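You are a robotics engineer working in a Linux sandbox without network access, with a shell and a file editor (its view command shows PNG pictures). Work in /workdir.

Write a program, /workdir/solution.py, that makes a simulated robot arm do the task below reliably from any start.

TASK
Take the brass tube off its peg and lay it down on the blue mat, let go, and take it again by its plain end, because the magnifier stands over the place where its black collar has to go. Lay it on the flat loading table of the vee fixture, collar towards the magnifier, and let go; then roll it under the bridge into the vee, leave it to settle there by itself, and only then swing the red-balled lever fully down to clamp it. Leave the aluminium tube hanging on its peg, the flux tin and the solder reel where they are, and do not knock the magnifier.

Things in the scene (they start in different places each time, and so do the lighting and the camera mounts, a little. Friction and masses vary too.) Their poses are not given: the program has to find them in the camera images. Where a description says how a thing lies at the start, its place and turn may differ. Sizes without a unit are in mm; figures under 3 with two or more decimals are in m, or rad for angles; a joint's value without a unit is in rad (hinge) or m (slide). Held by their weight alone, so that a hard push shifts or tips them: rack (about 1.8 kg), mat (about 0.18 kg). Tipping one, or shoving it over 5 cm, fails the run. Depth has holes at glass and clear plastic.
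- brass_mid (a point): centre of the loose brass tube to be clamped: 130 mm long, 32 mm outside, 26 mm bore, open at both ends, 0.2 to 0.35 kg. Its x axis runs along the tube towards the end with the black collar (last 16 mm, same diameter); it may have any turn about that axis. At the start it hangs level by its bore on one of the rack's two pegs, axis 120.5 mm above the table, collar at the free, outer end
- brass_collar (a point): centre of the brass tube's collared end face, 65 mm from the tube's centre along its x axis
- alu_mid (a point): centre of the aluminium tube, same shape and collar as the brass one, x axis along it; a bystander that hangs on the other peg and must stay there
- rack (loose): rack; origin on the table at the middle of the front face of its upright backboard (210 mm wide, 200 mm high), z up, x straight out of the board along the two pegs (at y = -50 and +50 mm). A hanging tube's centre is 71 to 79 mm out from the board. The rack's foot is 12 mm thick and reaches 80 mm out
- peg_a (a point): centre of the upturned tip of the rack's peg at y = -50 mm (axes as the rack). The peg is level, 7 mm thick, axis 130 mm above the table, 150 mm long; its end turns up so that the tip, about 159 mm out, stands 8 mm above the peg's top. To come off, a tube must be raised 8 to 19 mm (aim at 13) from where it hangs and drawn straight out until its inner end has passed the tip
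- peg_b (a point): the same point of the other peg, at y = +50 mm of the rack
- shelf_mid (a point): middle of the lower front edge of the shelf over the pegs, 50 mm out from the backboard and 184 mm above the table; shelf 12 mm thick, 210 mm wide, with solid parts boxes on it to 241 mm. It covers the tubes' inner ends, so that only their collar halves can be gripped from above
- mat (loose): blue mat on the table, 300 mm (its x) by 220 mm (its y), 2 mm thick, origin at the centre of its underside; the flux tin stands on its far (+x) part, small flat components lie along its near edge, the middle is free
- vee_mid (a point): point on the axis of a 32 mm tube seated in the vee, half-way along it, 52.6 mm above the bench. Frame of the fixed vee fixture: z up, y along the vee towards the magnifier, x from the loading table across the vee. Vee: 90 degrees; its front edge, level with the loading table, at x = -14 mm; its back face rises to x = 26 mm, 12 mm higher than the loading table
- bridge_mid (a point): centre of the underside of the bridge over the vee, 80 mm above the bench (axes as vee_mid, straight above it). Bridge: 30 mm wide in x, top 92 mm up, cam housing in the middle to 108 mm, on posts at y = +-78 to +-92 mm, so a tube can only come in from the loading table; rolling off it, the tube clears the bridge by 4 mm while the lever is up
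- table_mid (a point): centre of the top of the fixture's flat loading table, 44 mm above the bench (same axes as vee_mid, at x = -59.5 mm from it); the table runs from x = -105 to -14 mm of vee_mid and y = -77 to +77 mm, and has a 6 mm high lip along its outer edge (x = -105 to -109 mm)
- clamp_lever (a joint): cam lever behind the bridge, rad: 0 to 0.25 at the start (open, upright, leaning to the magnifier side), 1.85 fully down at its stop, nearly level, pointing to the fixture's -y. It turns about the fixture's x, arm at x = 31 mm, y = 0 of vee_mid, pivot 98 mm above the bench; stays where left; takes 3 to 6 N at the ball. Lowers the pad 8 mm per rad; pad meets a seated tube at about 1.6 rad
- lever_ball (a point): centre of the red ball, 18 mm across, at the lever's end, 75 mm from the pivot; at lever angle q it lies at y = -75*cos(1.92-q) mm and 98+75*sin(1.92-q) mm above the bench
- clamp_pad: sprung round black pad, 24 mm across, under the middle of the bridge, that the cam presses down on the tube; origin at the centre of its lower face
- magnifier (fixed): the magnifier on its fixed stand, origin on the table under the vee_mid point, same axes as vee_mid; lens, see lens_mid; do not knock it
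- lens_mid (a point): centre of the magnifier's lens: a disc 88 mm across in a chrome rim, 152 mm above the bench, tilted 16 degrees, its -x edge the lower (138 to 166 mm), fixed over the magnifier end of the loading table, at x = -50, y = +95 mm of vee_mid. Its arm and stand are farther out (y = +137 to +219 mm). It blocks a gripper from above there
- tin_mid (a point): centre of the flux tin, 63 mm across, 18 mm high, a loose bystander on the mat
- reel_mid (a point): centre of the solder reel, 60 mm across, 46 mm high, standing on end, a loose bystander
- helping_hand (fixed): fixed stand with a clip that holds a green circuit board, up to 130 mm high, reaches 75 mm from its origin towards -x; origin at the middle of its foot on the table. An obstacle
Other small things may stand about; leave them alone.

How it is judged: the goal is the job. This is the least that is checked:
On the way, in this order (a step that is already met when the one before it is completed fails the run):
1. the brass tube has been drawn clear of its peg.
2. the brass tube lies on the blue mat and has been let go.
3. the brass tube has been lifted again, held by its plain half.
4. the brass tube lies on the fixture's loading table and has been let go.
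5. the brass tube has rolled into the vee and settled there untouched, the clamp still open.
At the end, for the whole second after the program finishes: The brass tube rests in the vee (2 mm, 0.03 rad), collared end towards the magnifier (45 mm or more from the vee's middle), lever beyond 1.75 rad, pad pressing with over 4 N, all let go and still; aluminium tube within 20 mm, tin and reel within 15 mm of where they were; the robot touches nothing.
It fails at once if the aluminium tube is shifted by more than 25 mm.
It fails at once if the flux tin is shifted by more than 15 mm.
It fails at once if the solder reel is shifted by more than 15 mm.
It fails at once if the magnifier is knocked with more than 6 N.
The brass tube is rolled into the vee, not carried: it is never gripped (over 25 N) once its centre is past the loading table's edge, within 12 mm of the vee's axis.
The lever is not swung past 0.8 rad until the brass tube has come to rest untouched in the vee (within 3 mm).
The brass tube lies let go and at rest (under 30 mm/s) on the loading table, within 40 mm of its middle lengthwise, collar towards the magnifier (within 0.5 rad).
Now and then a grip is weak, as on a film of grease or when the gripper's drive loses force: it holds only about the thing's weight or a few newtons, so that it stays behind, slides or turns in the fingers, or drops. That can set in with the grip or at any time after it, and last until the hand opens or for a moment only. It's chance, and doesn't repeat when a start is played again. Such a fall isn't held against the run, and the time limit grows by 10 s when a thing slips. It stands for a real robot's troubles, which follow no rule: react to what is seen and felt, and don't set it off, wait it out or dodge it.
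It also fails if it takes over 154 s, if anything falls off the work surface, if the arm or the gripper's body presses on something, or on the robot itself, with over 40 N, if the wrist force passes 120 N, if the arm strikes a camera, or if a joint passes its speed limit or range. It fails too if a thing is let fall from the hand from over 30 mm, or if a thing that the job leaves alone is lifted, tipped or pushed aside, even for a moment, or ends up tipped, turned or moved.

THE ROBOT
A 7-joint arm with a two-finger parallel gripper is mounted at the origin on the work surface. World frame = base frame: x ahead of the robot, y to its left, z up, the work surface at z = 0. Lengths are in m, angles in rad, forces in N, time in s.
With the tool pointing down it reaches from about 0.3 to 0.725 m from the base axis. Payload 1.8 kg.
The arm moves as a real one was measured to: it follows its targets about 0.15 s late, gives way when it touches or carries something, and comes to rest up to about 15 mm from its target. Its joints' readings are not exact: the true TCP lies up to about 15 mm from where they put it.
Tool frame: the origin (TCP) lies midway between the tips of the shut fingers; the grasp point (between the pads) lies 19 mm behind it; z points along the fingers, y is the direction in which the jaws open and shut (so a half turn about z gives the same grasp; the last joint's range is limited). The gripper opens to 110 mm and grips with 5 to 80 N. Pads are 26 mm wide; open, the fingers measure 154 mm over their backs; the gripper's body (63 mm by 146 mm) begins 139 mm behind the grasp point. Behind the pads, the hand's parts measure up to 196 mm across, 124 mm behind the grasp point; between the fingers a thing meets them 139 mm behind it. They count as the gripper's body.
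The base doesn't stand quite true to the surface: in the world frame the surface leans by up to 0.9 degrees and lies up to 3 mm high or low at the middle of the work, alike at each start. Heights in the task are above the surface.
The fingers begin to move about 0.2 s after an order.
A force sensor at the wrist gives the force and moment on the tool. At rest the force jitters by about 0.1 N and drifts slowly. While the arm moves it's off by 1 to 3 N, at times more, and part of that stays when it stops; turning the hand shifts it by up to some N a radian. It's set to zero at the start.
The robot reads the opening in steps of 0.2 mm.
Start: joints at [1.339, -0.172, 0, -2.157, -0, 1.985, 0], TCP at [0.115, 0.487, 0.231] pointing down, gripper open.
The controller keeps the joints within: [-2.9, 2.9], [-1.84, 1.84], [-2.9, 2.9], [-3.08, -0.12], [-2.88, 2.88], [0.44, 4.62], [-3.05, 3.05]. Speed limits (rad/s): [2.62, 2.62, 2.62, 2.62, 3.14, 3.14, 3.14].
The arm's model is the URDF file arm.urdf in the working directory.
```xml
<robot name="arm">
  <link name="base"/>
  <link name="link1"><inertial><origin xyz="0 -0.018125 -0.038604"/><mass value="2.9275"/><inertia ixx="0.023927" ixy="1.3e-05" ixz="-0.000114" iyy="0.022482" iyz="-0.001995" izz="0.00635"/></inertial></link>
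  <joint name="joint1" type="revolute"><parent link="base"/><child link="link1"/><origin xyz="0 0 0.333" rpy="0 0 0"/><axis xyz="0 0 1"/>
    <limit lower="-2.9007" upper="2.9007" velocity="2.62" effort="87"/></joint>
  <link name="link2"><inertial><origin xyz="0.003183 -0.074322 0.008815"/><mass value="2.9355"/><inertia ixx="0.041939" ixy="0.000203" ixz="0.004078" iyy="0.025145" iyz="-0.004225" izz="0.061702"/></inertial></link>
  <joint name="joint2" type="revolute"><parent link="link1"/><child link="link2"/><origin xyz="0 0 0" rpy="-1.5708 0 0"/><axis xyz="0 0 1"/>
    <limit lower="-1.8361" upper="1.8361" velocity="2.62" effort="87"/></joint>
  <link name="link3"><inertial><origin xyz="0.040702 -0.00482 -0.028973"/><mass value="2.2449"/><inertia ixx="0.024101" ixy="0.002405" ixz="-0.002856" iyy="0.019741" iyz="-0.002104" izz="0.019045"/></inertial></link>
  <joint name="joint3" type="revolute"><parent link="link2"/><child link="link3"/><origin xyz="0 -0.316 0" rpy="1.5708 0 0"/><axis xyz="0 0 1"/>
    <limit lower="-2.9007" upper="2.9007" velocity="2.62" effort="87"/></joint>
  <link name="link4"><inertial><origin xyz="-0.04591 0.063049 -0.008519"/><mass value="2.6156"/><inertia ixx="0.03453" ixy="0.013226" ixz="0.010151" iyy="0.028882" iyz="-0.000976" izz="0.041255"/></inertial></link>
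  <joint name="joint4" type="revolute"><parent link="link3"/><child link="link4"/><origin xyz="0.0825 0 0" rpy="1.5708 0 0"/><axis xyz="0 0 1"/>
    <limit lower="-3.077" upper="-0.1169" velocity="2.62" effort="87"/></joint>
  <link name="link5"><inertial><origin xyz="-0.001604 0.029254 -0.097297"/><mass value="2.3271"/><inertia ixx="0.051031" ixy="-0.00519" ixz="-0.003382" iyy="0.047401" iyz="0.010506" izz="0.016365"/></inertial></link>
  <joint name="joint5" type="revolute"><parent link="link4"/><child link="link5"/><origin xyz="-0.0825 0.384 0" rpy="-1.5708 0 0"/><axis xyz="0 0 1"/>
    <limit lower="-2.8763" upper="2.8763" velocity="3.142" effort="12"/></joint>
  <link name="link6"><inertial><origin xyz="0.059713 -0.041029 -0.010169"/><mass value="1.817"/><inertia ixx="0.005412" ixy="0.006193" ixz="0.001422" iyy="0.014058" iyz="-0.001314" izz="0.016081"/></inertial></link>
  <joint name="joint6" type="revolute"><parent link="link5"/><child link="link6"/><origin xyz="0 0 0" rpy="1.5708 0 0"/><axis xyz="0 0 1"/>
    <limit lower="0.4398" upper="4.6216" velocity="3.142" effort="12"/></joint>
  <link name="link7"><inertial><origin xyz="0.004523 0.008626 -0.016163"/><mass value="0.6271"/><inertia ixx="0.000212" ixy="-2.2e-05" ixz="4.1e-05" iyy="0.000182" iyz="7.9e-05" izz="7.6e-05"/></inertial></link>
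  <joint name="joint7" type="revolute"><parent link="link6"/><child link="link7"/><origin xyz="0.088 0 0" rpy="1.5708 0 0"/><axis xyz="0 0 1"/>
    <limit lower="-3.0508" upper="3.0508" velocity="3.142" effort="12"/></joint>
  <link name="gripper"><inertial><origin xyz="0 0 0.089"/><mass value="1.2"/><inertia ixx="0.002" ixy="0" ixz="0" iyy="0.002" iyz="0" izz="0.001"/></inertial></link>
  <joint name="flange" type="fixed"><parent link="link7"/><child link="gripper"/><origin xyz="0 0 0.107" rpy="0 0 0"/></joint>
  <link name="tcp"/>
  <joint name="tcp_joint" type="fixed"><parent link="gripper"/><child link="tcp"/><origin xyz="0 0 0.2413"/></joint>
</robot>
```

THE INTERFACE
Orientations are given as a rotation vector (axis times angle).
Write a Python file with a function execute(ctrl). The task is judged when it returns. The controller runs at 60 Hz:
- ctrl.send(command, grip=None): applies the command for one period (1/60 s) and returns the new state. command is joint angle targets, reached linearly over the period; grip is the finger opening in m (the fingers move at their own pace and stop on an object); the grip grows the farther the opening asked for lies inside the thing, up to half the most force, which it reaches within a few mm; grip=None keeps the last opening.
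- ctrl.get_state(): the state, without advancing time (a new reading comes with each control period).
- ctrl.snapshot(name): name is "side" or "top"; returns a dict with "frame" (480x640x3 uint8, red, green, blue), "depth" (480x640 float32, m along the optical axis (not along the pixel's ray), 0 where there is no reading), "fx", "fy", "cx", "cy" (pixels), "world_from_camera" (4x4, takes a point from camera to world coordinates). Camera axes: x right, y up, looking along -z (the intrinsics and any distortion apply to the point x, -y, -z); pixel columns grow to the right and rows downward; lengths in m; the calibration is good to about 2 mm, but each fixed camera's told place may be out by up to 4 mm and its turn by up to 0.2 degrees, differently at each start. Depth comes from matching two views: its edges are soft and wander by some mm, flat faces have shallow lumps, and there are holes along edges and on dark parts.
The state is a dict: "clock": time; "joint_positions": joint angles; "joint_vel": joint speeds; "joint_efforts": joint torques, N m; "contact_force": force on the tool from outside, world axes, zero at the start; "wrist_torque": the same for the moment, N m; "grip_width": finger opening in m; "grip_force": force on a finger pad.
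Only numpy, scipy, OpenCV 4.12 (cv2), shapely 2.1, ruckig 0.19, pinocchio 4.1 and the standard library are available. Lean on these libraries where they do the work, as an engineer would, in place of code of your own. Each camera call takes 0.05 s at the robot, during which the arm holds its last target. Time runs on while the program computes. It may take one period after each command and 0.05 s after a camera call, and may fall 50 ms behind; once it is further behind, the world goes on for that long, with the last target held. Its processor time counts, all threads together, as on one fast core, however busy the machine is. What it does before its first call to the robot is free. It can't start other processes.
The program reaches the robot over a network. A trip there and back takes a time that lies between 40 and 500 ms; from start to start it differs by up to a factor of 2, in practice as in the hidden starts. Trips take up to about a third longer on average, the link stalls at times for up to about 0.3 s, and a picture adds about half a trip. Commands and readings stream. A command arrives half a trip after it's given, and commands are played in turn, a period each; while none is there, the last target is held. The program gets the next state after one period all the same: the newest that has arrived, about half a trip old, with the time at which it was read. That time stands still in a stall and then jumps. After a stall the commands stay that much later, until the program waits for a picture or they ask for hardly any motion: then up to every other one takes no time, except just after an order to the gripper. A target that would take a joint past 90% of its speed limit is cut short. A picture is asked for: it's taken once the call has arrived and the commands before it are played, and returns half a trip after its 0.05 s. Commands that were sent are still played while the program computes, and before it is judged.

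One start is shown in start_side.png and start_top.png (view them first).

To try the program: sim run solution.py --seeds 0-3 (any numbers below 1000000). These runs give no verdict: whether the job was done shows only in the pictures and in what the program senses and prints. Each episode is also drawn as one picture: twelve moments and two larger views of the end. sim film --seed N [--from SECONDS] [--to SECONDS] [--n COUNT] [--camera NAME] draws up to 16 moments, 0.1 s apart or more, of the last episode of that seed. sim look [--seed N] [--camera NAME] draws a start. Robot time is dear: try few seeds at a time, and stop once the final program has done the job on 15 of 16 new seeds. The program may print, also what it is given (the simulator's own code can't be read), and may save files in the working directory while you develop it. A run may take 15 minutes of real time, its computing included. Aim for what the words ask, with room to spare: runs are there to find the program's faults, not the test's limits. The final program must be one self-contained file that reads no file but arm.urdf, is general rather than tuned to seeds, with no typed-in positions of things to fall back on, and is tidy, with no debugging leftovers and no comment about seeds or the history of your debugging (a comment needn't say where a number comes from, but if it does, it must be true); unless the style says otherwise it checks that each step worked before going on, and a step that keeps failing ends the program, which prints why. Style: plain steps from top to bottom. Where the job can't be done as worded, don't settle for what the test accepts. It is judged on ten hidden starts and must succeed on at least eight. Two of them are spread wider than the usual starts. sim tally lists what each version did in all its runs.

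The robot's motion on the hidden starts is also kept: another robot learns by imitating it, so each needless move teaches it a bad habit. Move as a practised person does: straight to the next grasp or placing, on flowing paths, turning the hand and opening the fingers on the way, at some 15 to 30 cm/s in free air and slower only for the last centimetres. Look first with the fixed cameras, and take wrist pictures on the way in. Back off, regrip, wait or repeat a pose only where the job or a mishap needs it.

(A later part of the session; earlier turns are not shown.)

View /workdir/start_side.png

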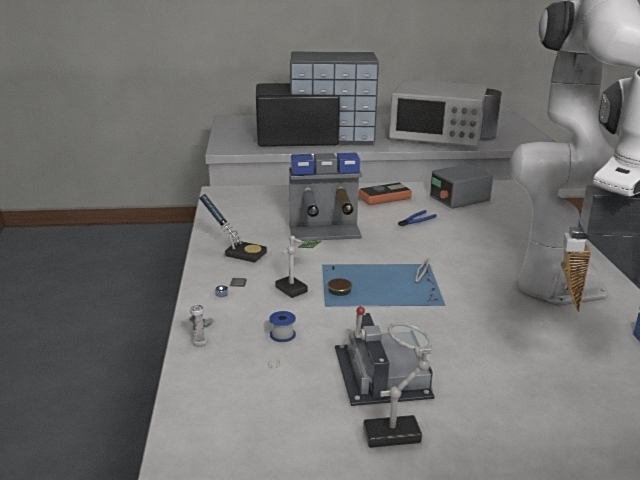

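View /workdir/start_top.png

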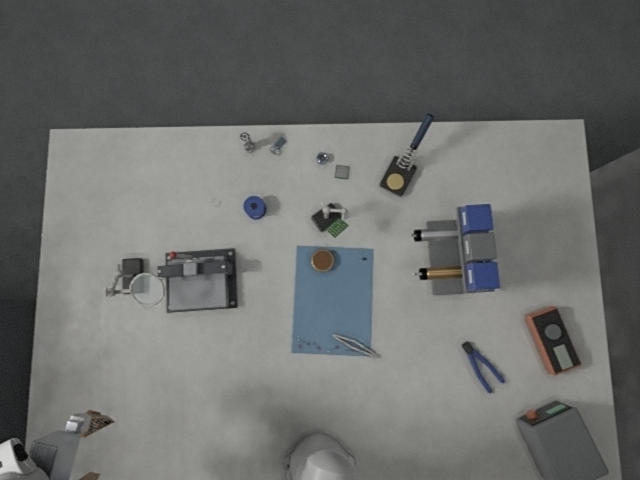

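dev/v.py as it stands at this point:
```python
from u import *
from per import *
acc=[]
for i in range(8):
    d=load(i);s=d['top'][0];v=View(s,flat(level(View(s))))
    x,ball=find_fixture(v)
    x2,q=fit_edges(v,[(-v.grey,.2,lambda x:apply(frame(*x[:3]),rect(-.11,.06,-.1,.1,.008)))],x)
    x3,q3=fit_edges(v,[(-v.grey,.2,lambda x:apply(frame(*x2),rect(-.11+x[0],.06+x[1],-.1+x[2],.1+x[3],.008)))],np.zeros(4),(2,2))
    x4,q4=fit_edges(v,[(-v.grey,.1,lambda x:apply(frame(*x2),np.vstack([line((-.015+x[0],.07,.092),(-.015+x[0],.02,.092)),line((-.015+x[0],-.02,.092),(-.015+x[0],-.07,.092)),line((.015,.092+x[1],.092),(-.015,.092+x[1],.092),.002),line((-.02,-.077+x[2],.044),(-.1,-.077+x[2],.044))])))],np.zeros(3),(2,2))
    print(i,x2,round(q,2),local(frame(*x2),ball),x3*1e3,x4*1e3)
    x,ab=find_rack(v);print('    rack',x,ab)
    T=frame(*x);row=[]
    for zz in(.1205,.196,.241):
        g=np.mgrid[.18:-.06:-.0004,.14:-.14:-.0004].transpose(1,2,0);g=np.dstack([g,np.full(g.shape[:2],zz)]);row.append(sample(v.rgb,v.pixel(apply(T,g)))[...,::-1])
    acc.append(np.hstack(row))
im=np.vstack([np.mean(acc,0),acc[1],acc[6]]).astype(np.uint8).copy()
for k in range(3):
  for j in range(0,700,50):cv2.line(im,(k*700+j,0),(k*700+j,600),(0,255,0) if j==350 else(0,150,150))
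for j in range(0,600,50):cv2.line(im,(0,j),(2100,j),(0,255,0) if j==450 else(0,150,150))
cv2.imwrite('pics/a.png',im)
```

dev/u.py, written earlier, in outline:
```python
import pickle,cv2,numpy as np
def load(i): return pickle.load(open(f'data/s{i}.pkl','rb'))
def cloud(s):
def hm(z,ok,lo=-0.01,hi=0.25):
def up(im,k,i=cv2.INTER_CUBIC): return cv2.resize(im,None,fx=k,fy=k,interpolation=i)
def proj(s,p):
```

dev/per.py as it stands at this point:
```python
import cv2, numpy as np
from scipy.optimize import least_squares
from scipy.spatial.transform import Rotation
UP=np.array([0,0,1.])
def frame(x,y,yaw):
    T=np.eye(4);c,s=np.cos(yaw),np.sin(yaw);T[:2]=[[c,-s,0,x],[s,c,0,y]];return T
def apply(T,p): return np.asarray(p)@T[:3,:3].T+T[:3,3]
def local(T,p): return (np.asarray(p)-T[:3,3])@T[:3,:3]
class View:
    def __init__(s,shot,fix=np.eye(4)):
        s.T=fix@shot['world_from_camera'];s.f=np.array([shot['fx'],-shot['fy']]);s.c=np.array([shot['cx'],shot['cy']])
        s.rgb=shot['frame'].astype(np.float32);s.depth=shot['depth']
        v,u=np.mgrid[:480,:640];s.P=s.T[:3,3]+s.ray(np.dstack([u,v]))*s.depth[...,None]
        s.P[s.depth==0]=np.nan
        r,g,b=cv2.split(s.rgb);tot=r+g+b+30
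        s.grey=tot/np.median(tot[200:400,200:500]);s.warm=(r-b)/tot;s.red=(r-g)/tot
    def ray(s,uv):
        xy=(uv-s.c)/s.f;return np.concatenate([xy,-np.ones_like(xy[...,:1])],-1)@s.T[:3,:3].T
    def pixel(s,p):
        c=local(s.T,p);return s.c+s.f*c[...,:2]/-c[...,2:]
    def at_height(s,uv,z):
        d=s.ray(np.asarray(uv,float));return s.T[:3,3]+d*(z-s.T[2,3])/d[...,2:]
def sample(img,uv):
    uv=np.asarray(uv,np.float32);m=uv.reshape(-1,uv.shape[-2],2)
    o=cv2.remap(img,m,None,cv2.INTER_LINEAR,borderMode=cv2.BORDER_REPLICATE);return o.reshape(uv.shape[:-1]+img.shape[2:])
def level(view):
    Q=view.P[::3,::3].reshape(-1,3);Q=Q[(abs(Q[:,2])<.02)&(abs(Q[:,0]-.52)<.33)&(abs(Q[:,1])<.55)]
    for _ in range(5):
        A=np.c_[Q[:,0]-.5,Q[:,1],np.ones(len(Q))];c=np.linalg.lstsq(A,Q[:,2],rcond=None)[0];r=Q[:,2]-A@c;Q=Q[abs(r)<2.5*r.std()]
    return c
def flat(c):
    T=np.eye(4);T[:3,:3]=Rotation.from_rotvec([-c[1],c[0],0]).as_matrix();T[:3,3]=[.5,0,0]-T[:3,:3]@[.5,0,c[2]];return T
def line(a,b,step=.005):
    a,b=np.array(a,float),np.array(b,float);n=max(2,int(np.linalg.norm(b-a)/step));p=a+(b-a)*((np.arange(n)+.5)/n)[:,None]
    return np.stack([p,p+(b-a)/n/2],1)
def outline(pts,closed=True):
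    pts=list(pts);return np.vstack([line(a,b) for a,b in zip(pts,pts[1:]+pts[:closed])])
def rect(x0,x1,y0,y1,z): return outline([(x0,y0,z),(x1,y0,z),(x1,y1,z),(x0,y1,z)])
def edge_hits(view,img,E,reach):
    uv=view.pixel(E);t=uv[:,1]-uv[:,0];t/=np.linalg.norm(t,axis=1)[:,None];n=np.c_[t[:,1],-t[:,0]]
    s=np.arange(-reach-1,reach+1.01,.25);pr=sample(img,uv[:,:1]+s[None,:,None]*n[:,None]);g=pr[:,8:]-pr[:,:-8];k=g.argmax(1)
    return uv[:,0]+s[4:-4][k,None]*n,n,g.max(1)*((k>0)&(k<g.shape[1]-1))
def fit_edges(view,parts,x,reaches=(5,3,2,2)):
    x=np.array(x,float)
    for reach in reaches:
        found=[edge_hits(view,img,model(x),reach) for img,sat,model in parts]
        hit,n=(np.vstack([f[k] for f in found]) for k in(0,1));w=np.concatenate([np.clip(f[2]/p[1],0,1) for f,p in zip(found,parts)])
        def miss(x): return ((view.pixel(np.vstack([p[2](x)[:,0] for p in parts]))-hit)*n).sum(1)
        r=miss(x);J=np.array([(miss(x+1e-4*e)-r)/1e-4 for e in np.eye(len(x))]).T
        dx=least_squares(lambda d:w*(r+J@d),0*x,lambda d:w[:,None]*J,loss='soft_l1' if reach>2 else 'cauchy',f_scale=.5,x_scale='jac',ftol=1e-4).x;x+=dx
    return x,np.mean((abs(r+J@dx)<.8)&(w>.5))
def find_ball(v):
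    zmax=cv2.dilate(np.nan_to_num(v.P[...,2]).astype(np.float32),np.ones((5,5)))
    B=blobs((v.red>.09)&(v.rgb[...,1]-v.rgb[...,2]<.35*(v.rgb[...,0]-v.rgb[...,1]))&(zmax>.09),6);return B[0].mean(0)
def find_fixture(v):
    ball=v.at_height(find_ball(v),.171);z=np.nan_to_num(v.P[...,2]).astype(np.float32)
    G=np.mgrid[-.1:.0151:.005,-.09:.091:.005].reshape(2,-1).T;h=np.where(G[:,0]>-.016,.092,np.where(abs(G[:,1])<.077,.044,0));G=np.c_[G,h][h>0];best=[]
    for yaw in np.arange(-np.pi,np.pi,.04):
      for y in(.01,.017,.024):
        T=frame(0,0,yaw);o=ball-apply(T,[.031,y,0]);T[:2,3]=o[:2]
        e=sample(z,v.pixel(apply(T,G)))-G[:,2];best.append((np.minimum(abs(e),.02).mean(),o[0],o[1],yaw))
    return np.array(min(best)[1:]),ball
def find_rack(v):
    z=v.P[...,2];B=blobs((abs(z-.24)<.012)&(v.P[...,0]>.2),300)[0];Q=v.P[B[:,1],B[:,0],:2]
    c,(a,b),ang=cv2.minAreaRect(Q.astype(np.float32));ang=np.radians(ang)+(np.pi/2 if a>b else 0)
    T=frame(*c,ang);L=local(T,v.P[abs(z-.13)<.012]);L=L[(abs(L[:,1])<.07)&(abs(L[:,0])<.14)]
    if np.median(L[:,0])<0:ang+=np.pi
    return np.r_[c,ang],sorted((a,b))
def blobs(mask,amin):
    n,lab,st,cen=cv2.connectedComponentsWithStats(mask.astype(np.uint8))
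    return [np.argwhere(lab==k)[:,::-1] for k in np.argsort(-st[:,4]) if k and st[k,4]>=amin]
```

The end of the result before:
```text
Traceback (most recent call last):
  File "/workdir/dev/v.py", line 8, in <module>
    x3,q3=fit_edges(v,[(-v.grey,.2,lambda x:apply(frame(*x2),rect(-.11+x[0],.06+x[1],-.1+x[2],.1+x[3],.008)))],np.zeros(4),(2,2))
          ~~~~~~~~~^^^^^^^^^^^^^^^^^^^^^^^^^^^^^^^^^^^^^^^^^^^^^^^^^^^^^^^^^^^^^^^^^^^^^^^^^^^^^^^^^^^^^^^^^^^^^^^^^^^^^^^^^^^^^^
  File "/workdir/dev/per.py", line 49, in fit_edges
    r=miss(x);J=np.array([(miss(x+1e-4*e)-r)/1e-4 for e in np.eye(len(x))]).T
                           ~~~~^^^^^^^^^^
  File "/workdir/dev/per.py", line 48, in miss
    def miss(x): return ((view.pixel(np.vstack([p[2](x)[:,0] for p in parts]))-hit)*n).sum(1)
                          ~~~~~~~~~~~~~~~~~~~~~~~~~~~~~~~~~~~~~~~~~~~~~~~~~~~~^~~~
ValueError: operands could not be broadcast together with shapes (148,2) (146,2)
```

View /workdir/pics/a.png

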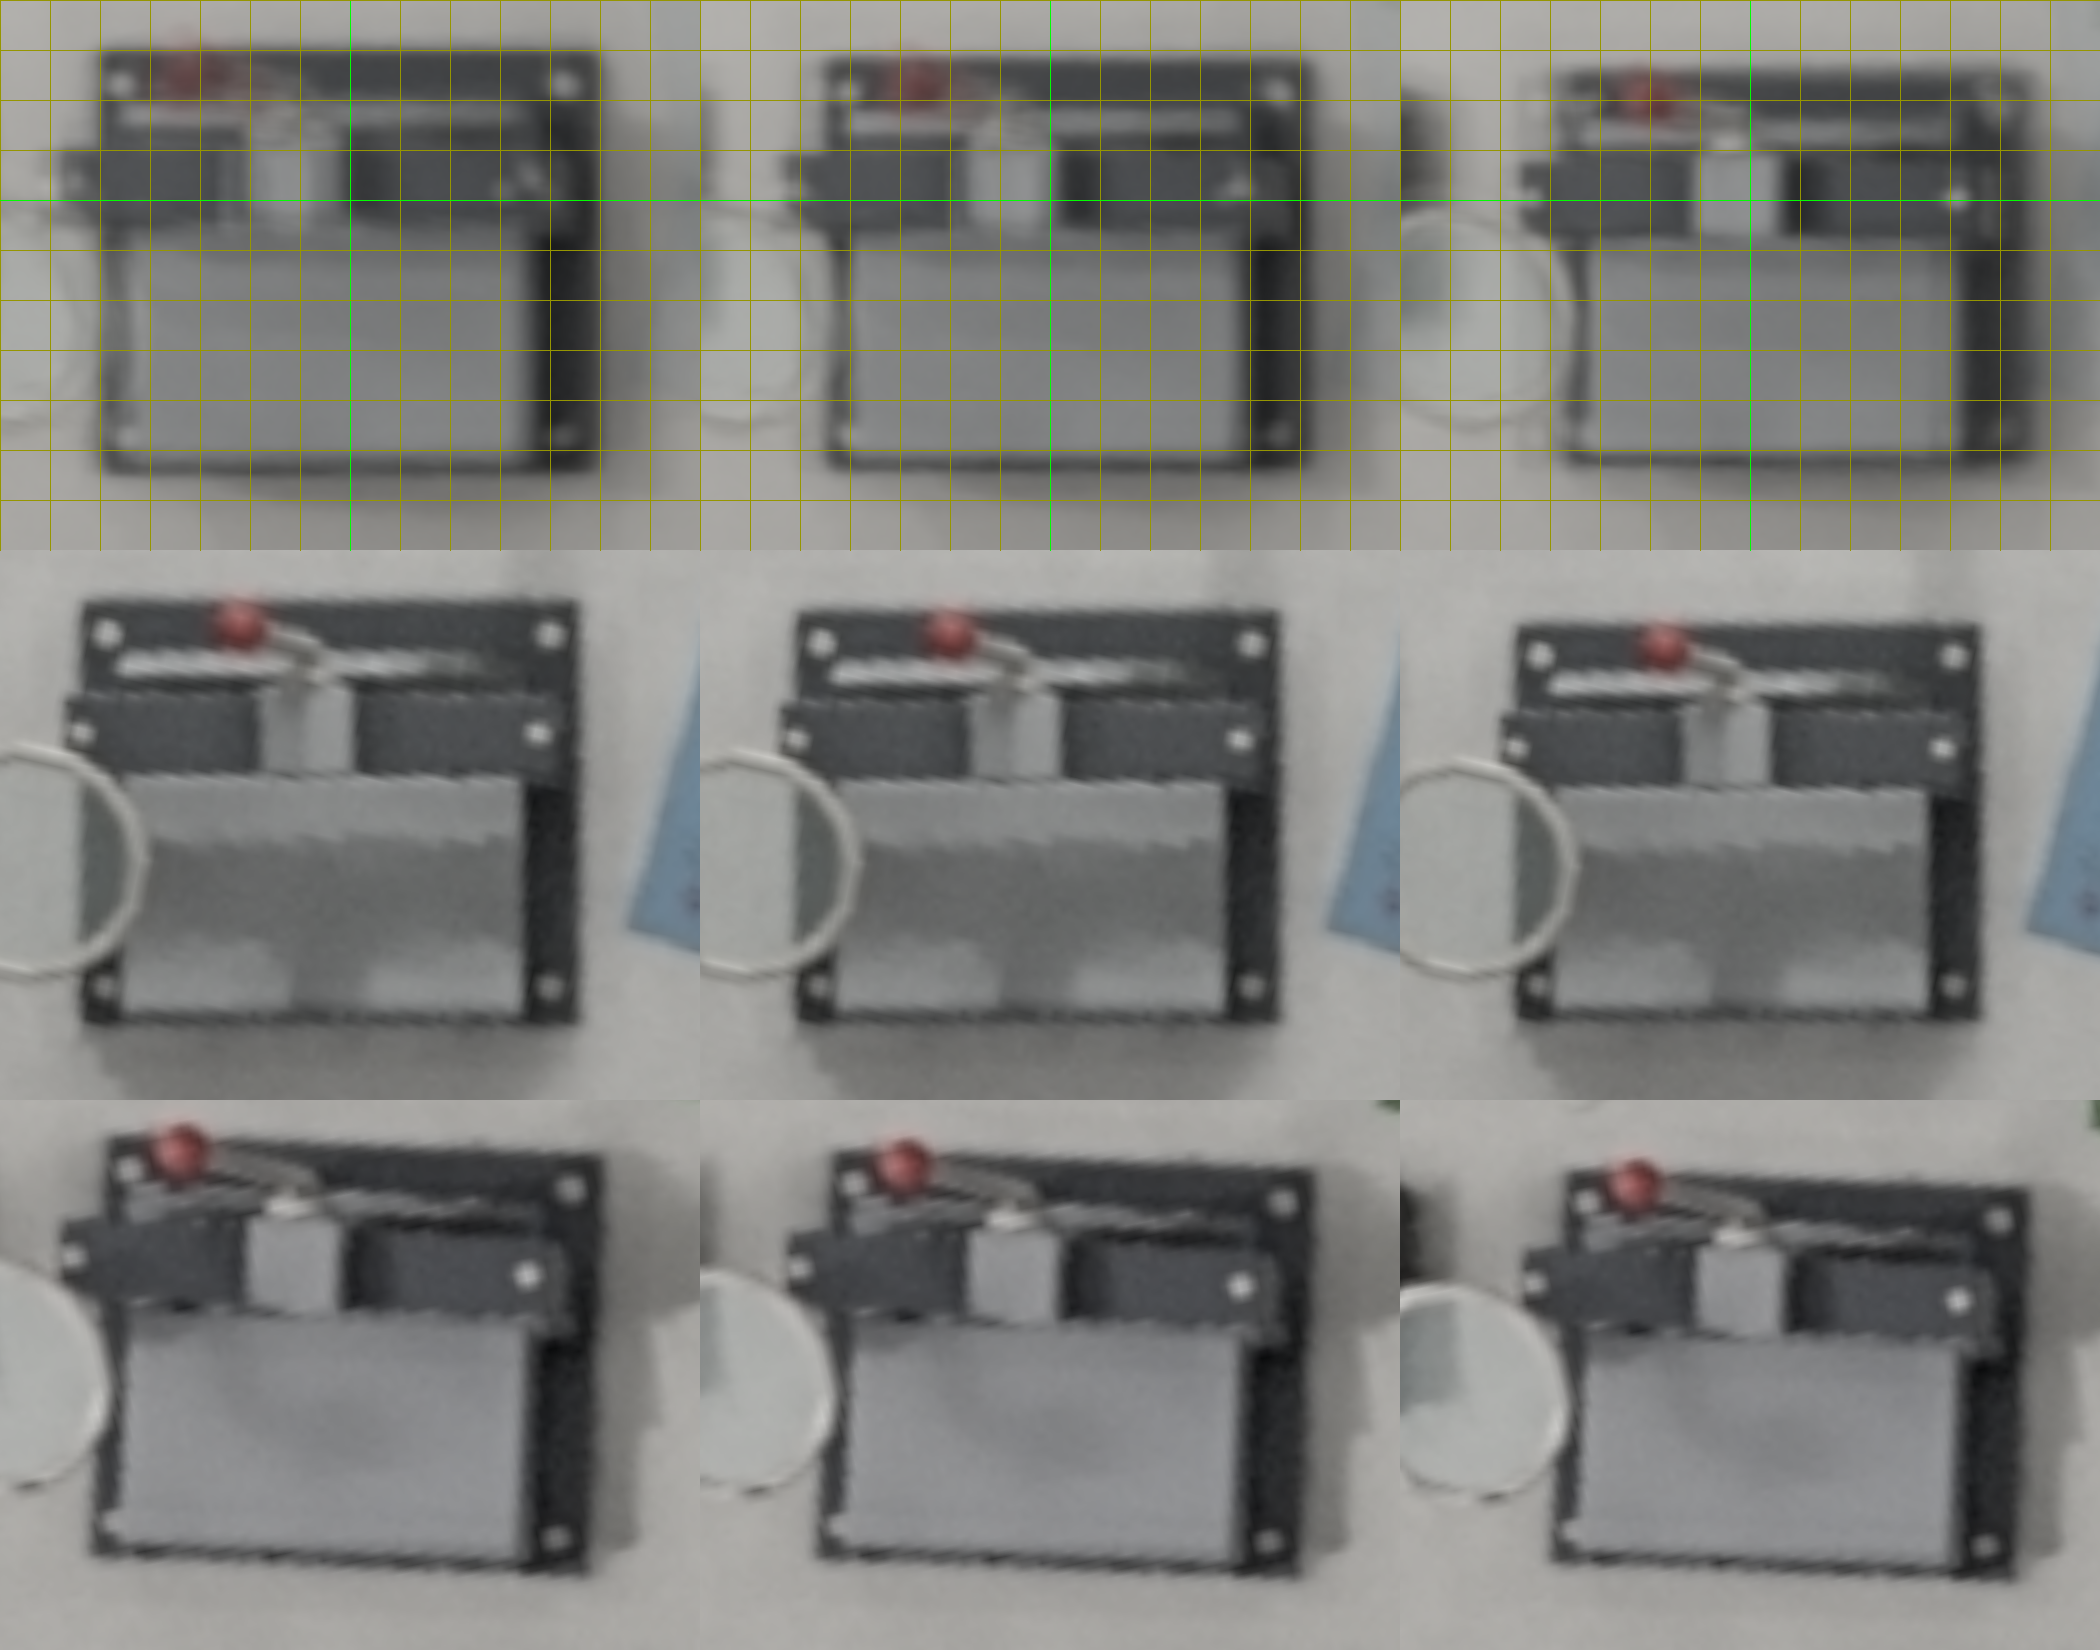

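```bash
cd /workdir; sed -i 's/def line(a,b,step=.005)/def line(a,b,n=24)/; s/n=max(2,int(np.linalg.norm(b-a)\/step));//' dev/per.py; sed -i 's/,\.002),line/,8),line/' dev/v.py; rm pics/a.png; python dev/v.py
```

View /workdir/pics/a.png

```text
0 [0.4598 0.3377 0.0494] 0.96 [0.032  0.0123 0.171 ] [-0.3151  0.3306 -0.0119  0.083 ] [-0.0514  0.1209  1.612 ]
    rack [ 0.4411 -0.3398  1.3927] [0.062350865453481674, 0.06387918442487717]
1 [0.4723 0.1232 0.2071] 0.91 [0.0321 0.017  0.171 ] [-0.5843  0.4106 -0.0846 -0.0697] [ 0.6478  0.1795 -1.0296]
    rack [ 0.4787 -0.453   0.0889] [0.06396324187517166, 0.0678083524107933]
2 [ 0.4543  0.1522 -0.0817] 0.92 [0.0327 0.0152 0.171 ] [-0.9937  0.6971  0.2538 -0.863 ] [ 0.6693 -1.3976 -0.6028]
    rack [ 0.5115 -0.4181  1.4236] [0.06236530840396881, 0.12622183561325073]
3 [0.4937 0.2649 0.1693] 0.81 [0.0312 0.0132 0.171 ] [-0.4819  0.1722  0.3054 -0.1177] [-3.3659 -0.5011  0.5388]
    rack [ 0.4728 -0.35    0.108 ] [0.06214922294020653, 0.06361762434244156]
4 [ 0.4641  0.345  -0.0047] 0.94 [0.0321 0.0147 0.171 ] [-0.3409  0.259  -0.0326  0.0445] [-0.6745 -0.2981  0.9412]
    rack [ 0.5131 -0.4256  1.3593] [0.06344270706176758, 0.12873253226280212]
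5 [0.5303 0.2628 0.0764] 0.77 [0.03   0.0205 0.171 ] [-0.4825  0.0898  0.4635 -1.0526] [ 0.5532  0.0239 -3.3648]
    rack [ 0.4828 -0.4374  1.5086] [0.06321775913238525, 0.0640367865562439]
6 [0.4972 0.2212 0.1186] 0.89 [0.0316 0.0223 0.171 ] [-0.4784  0.4374 -0.1073  0.3162] [-0.6893  0.3083  0.4213]
    rack [ 0.6081 -0.35    1.5577] [0.0636657327413559, 0.1276727169752121]
7 [ 0.5956  0.2116 -0.2025] 0.9 [0.0286 0.0271 0.171 ] [ 0.2702 -0.4462  0.4078 -0.5732] [-1.133  -0.1017  0.2862]
    rack [ 0.6007 -0.3364  1.465 ] [0.06390154361724854, 0.1303723156452179]
```

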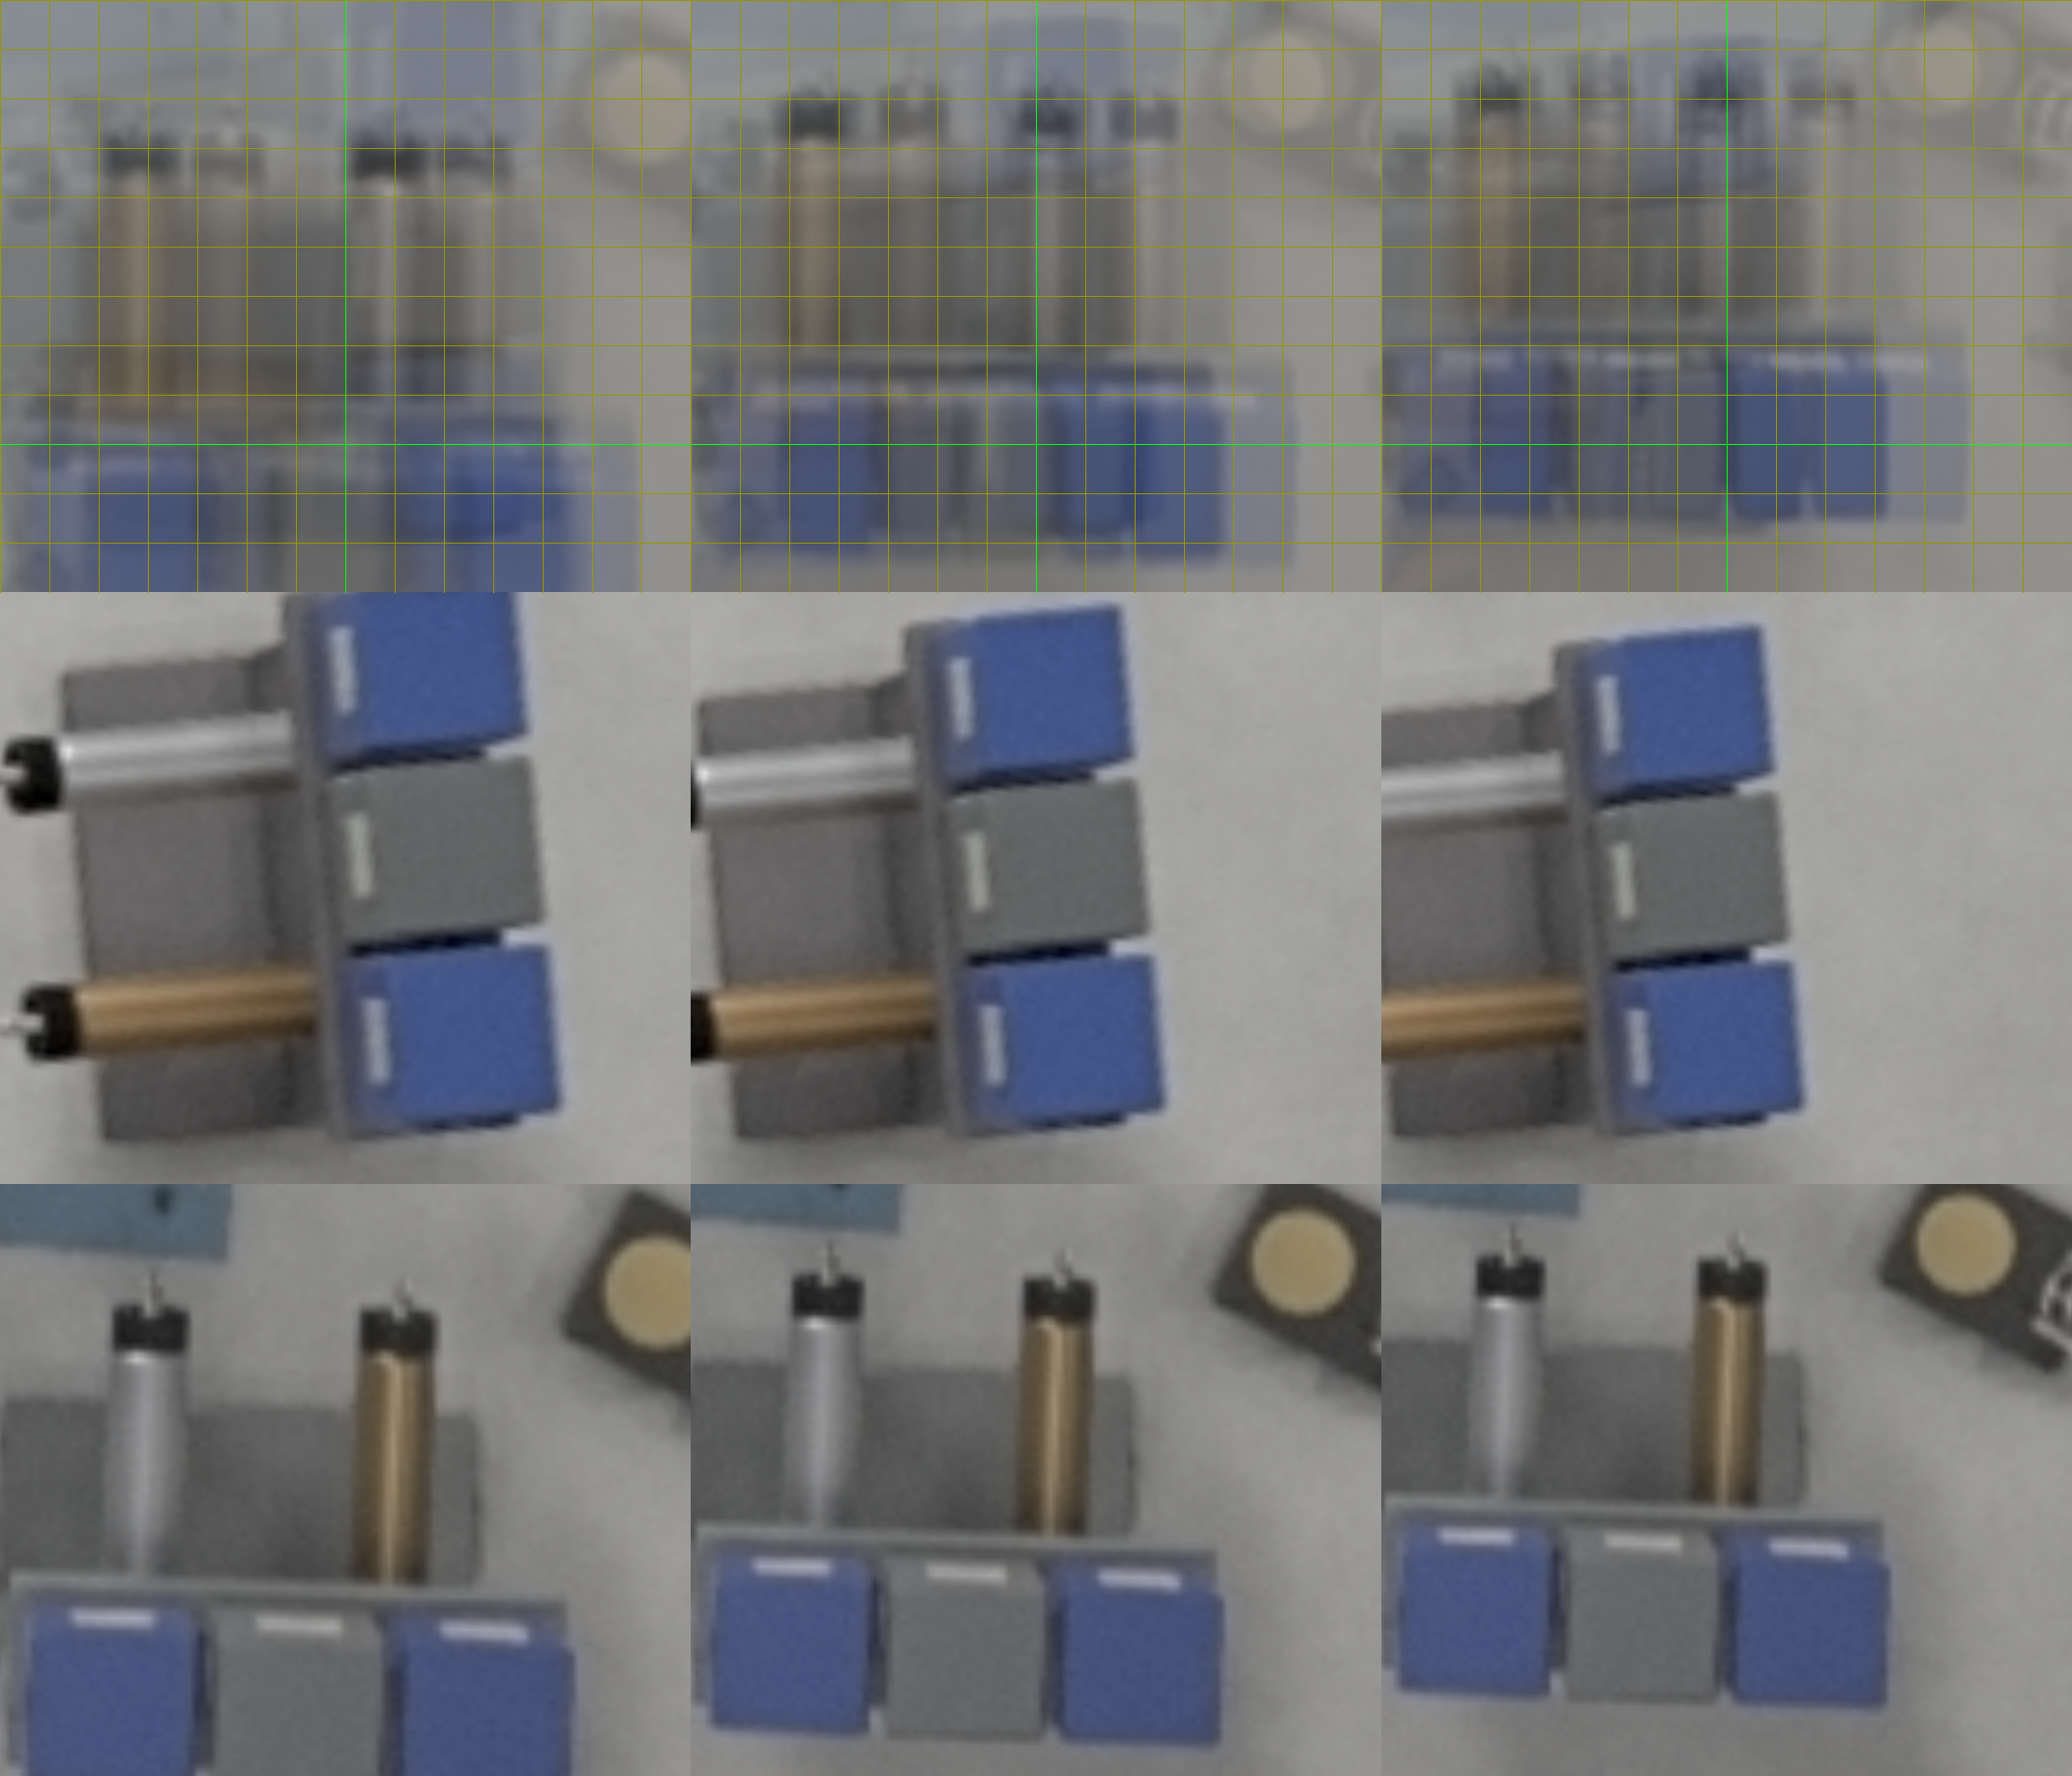

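```bash
cd /workdir; cat >> dev/u.py <<'E'
def overlay(v,Es,half=55,k=6):
    uv=[v.pixel(E[:,0] if E.ndim==3 else E) for E in Es];c=np.vstack(uv);c=((c.min(0)+c.max(0))/2).astype(int)
    fr=cv2.copyMakeBorder(v.rgb.astype(np.uint8)[...,::-1],200,200,200,200,0);x,y=c+200-half
    im=up(fr[y:y+2*half,x:x+2*half],k).copy()
    for j,U in enumerate(uv):
        for p in (U+200-[x,y]+.5)*k:cv2.circle(im,tuple(p.astype(int)),1,[(0,255,0),(0,0,255),(255,255,0)][j%3],-1)
    return im
def grid(name,ims,n):
    ims=ims+[0*ims[0]]*(-len(ims)%n);cv2.imwrite(name,np.vstack([np.hstack(ims[i:i+n]) for i in range(0,len(ims),n)]))
E
cat > dev/v.py <<'E'
from u import *
from per import *
ims=[]
for i in (0,2,3,5,7,1):
    d=load(i);s=d['top'][0];v=View(s,flat(level(View(s))))
    x,ball=find_fixture(v)
    x2,q=fit_edges(v,[(-v.grey,.2,lambda x:apply(frame(*x[:3]),rect(-.11,.06,-.1,.1,.008)))],x)
    T=frame(*x2);ims.append(overlay(v,[apply(T,rect(-.11,.06,-.1,.1,.008)),apply(T,rect(-.015,.015,-.092,.092,.092)),apply(T,rect(-.109,-.014,-.077,.077,.044))],48,7))
grid('pics/a.png',ims,3)
E
python dev/v.py
```

View /workdir/pics/a.png

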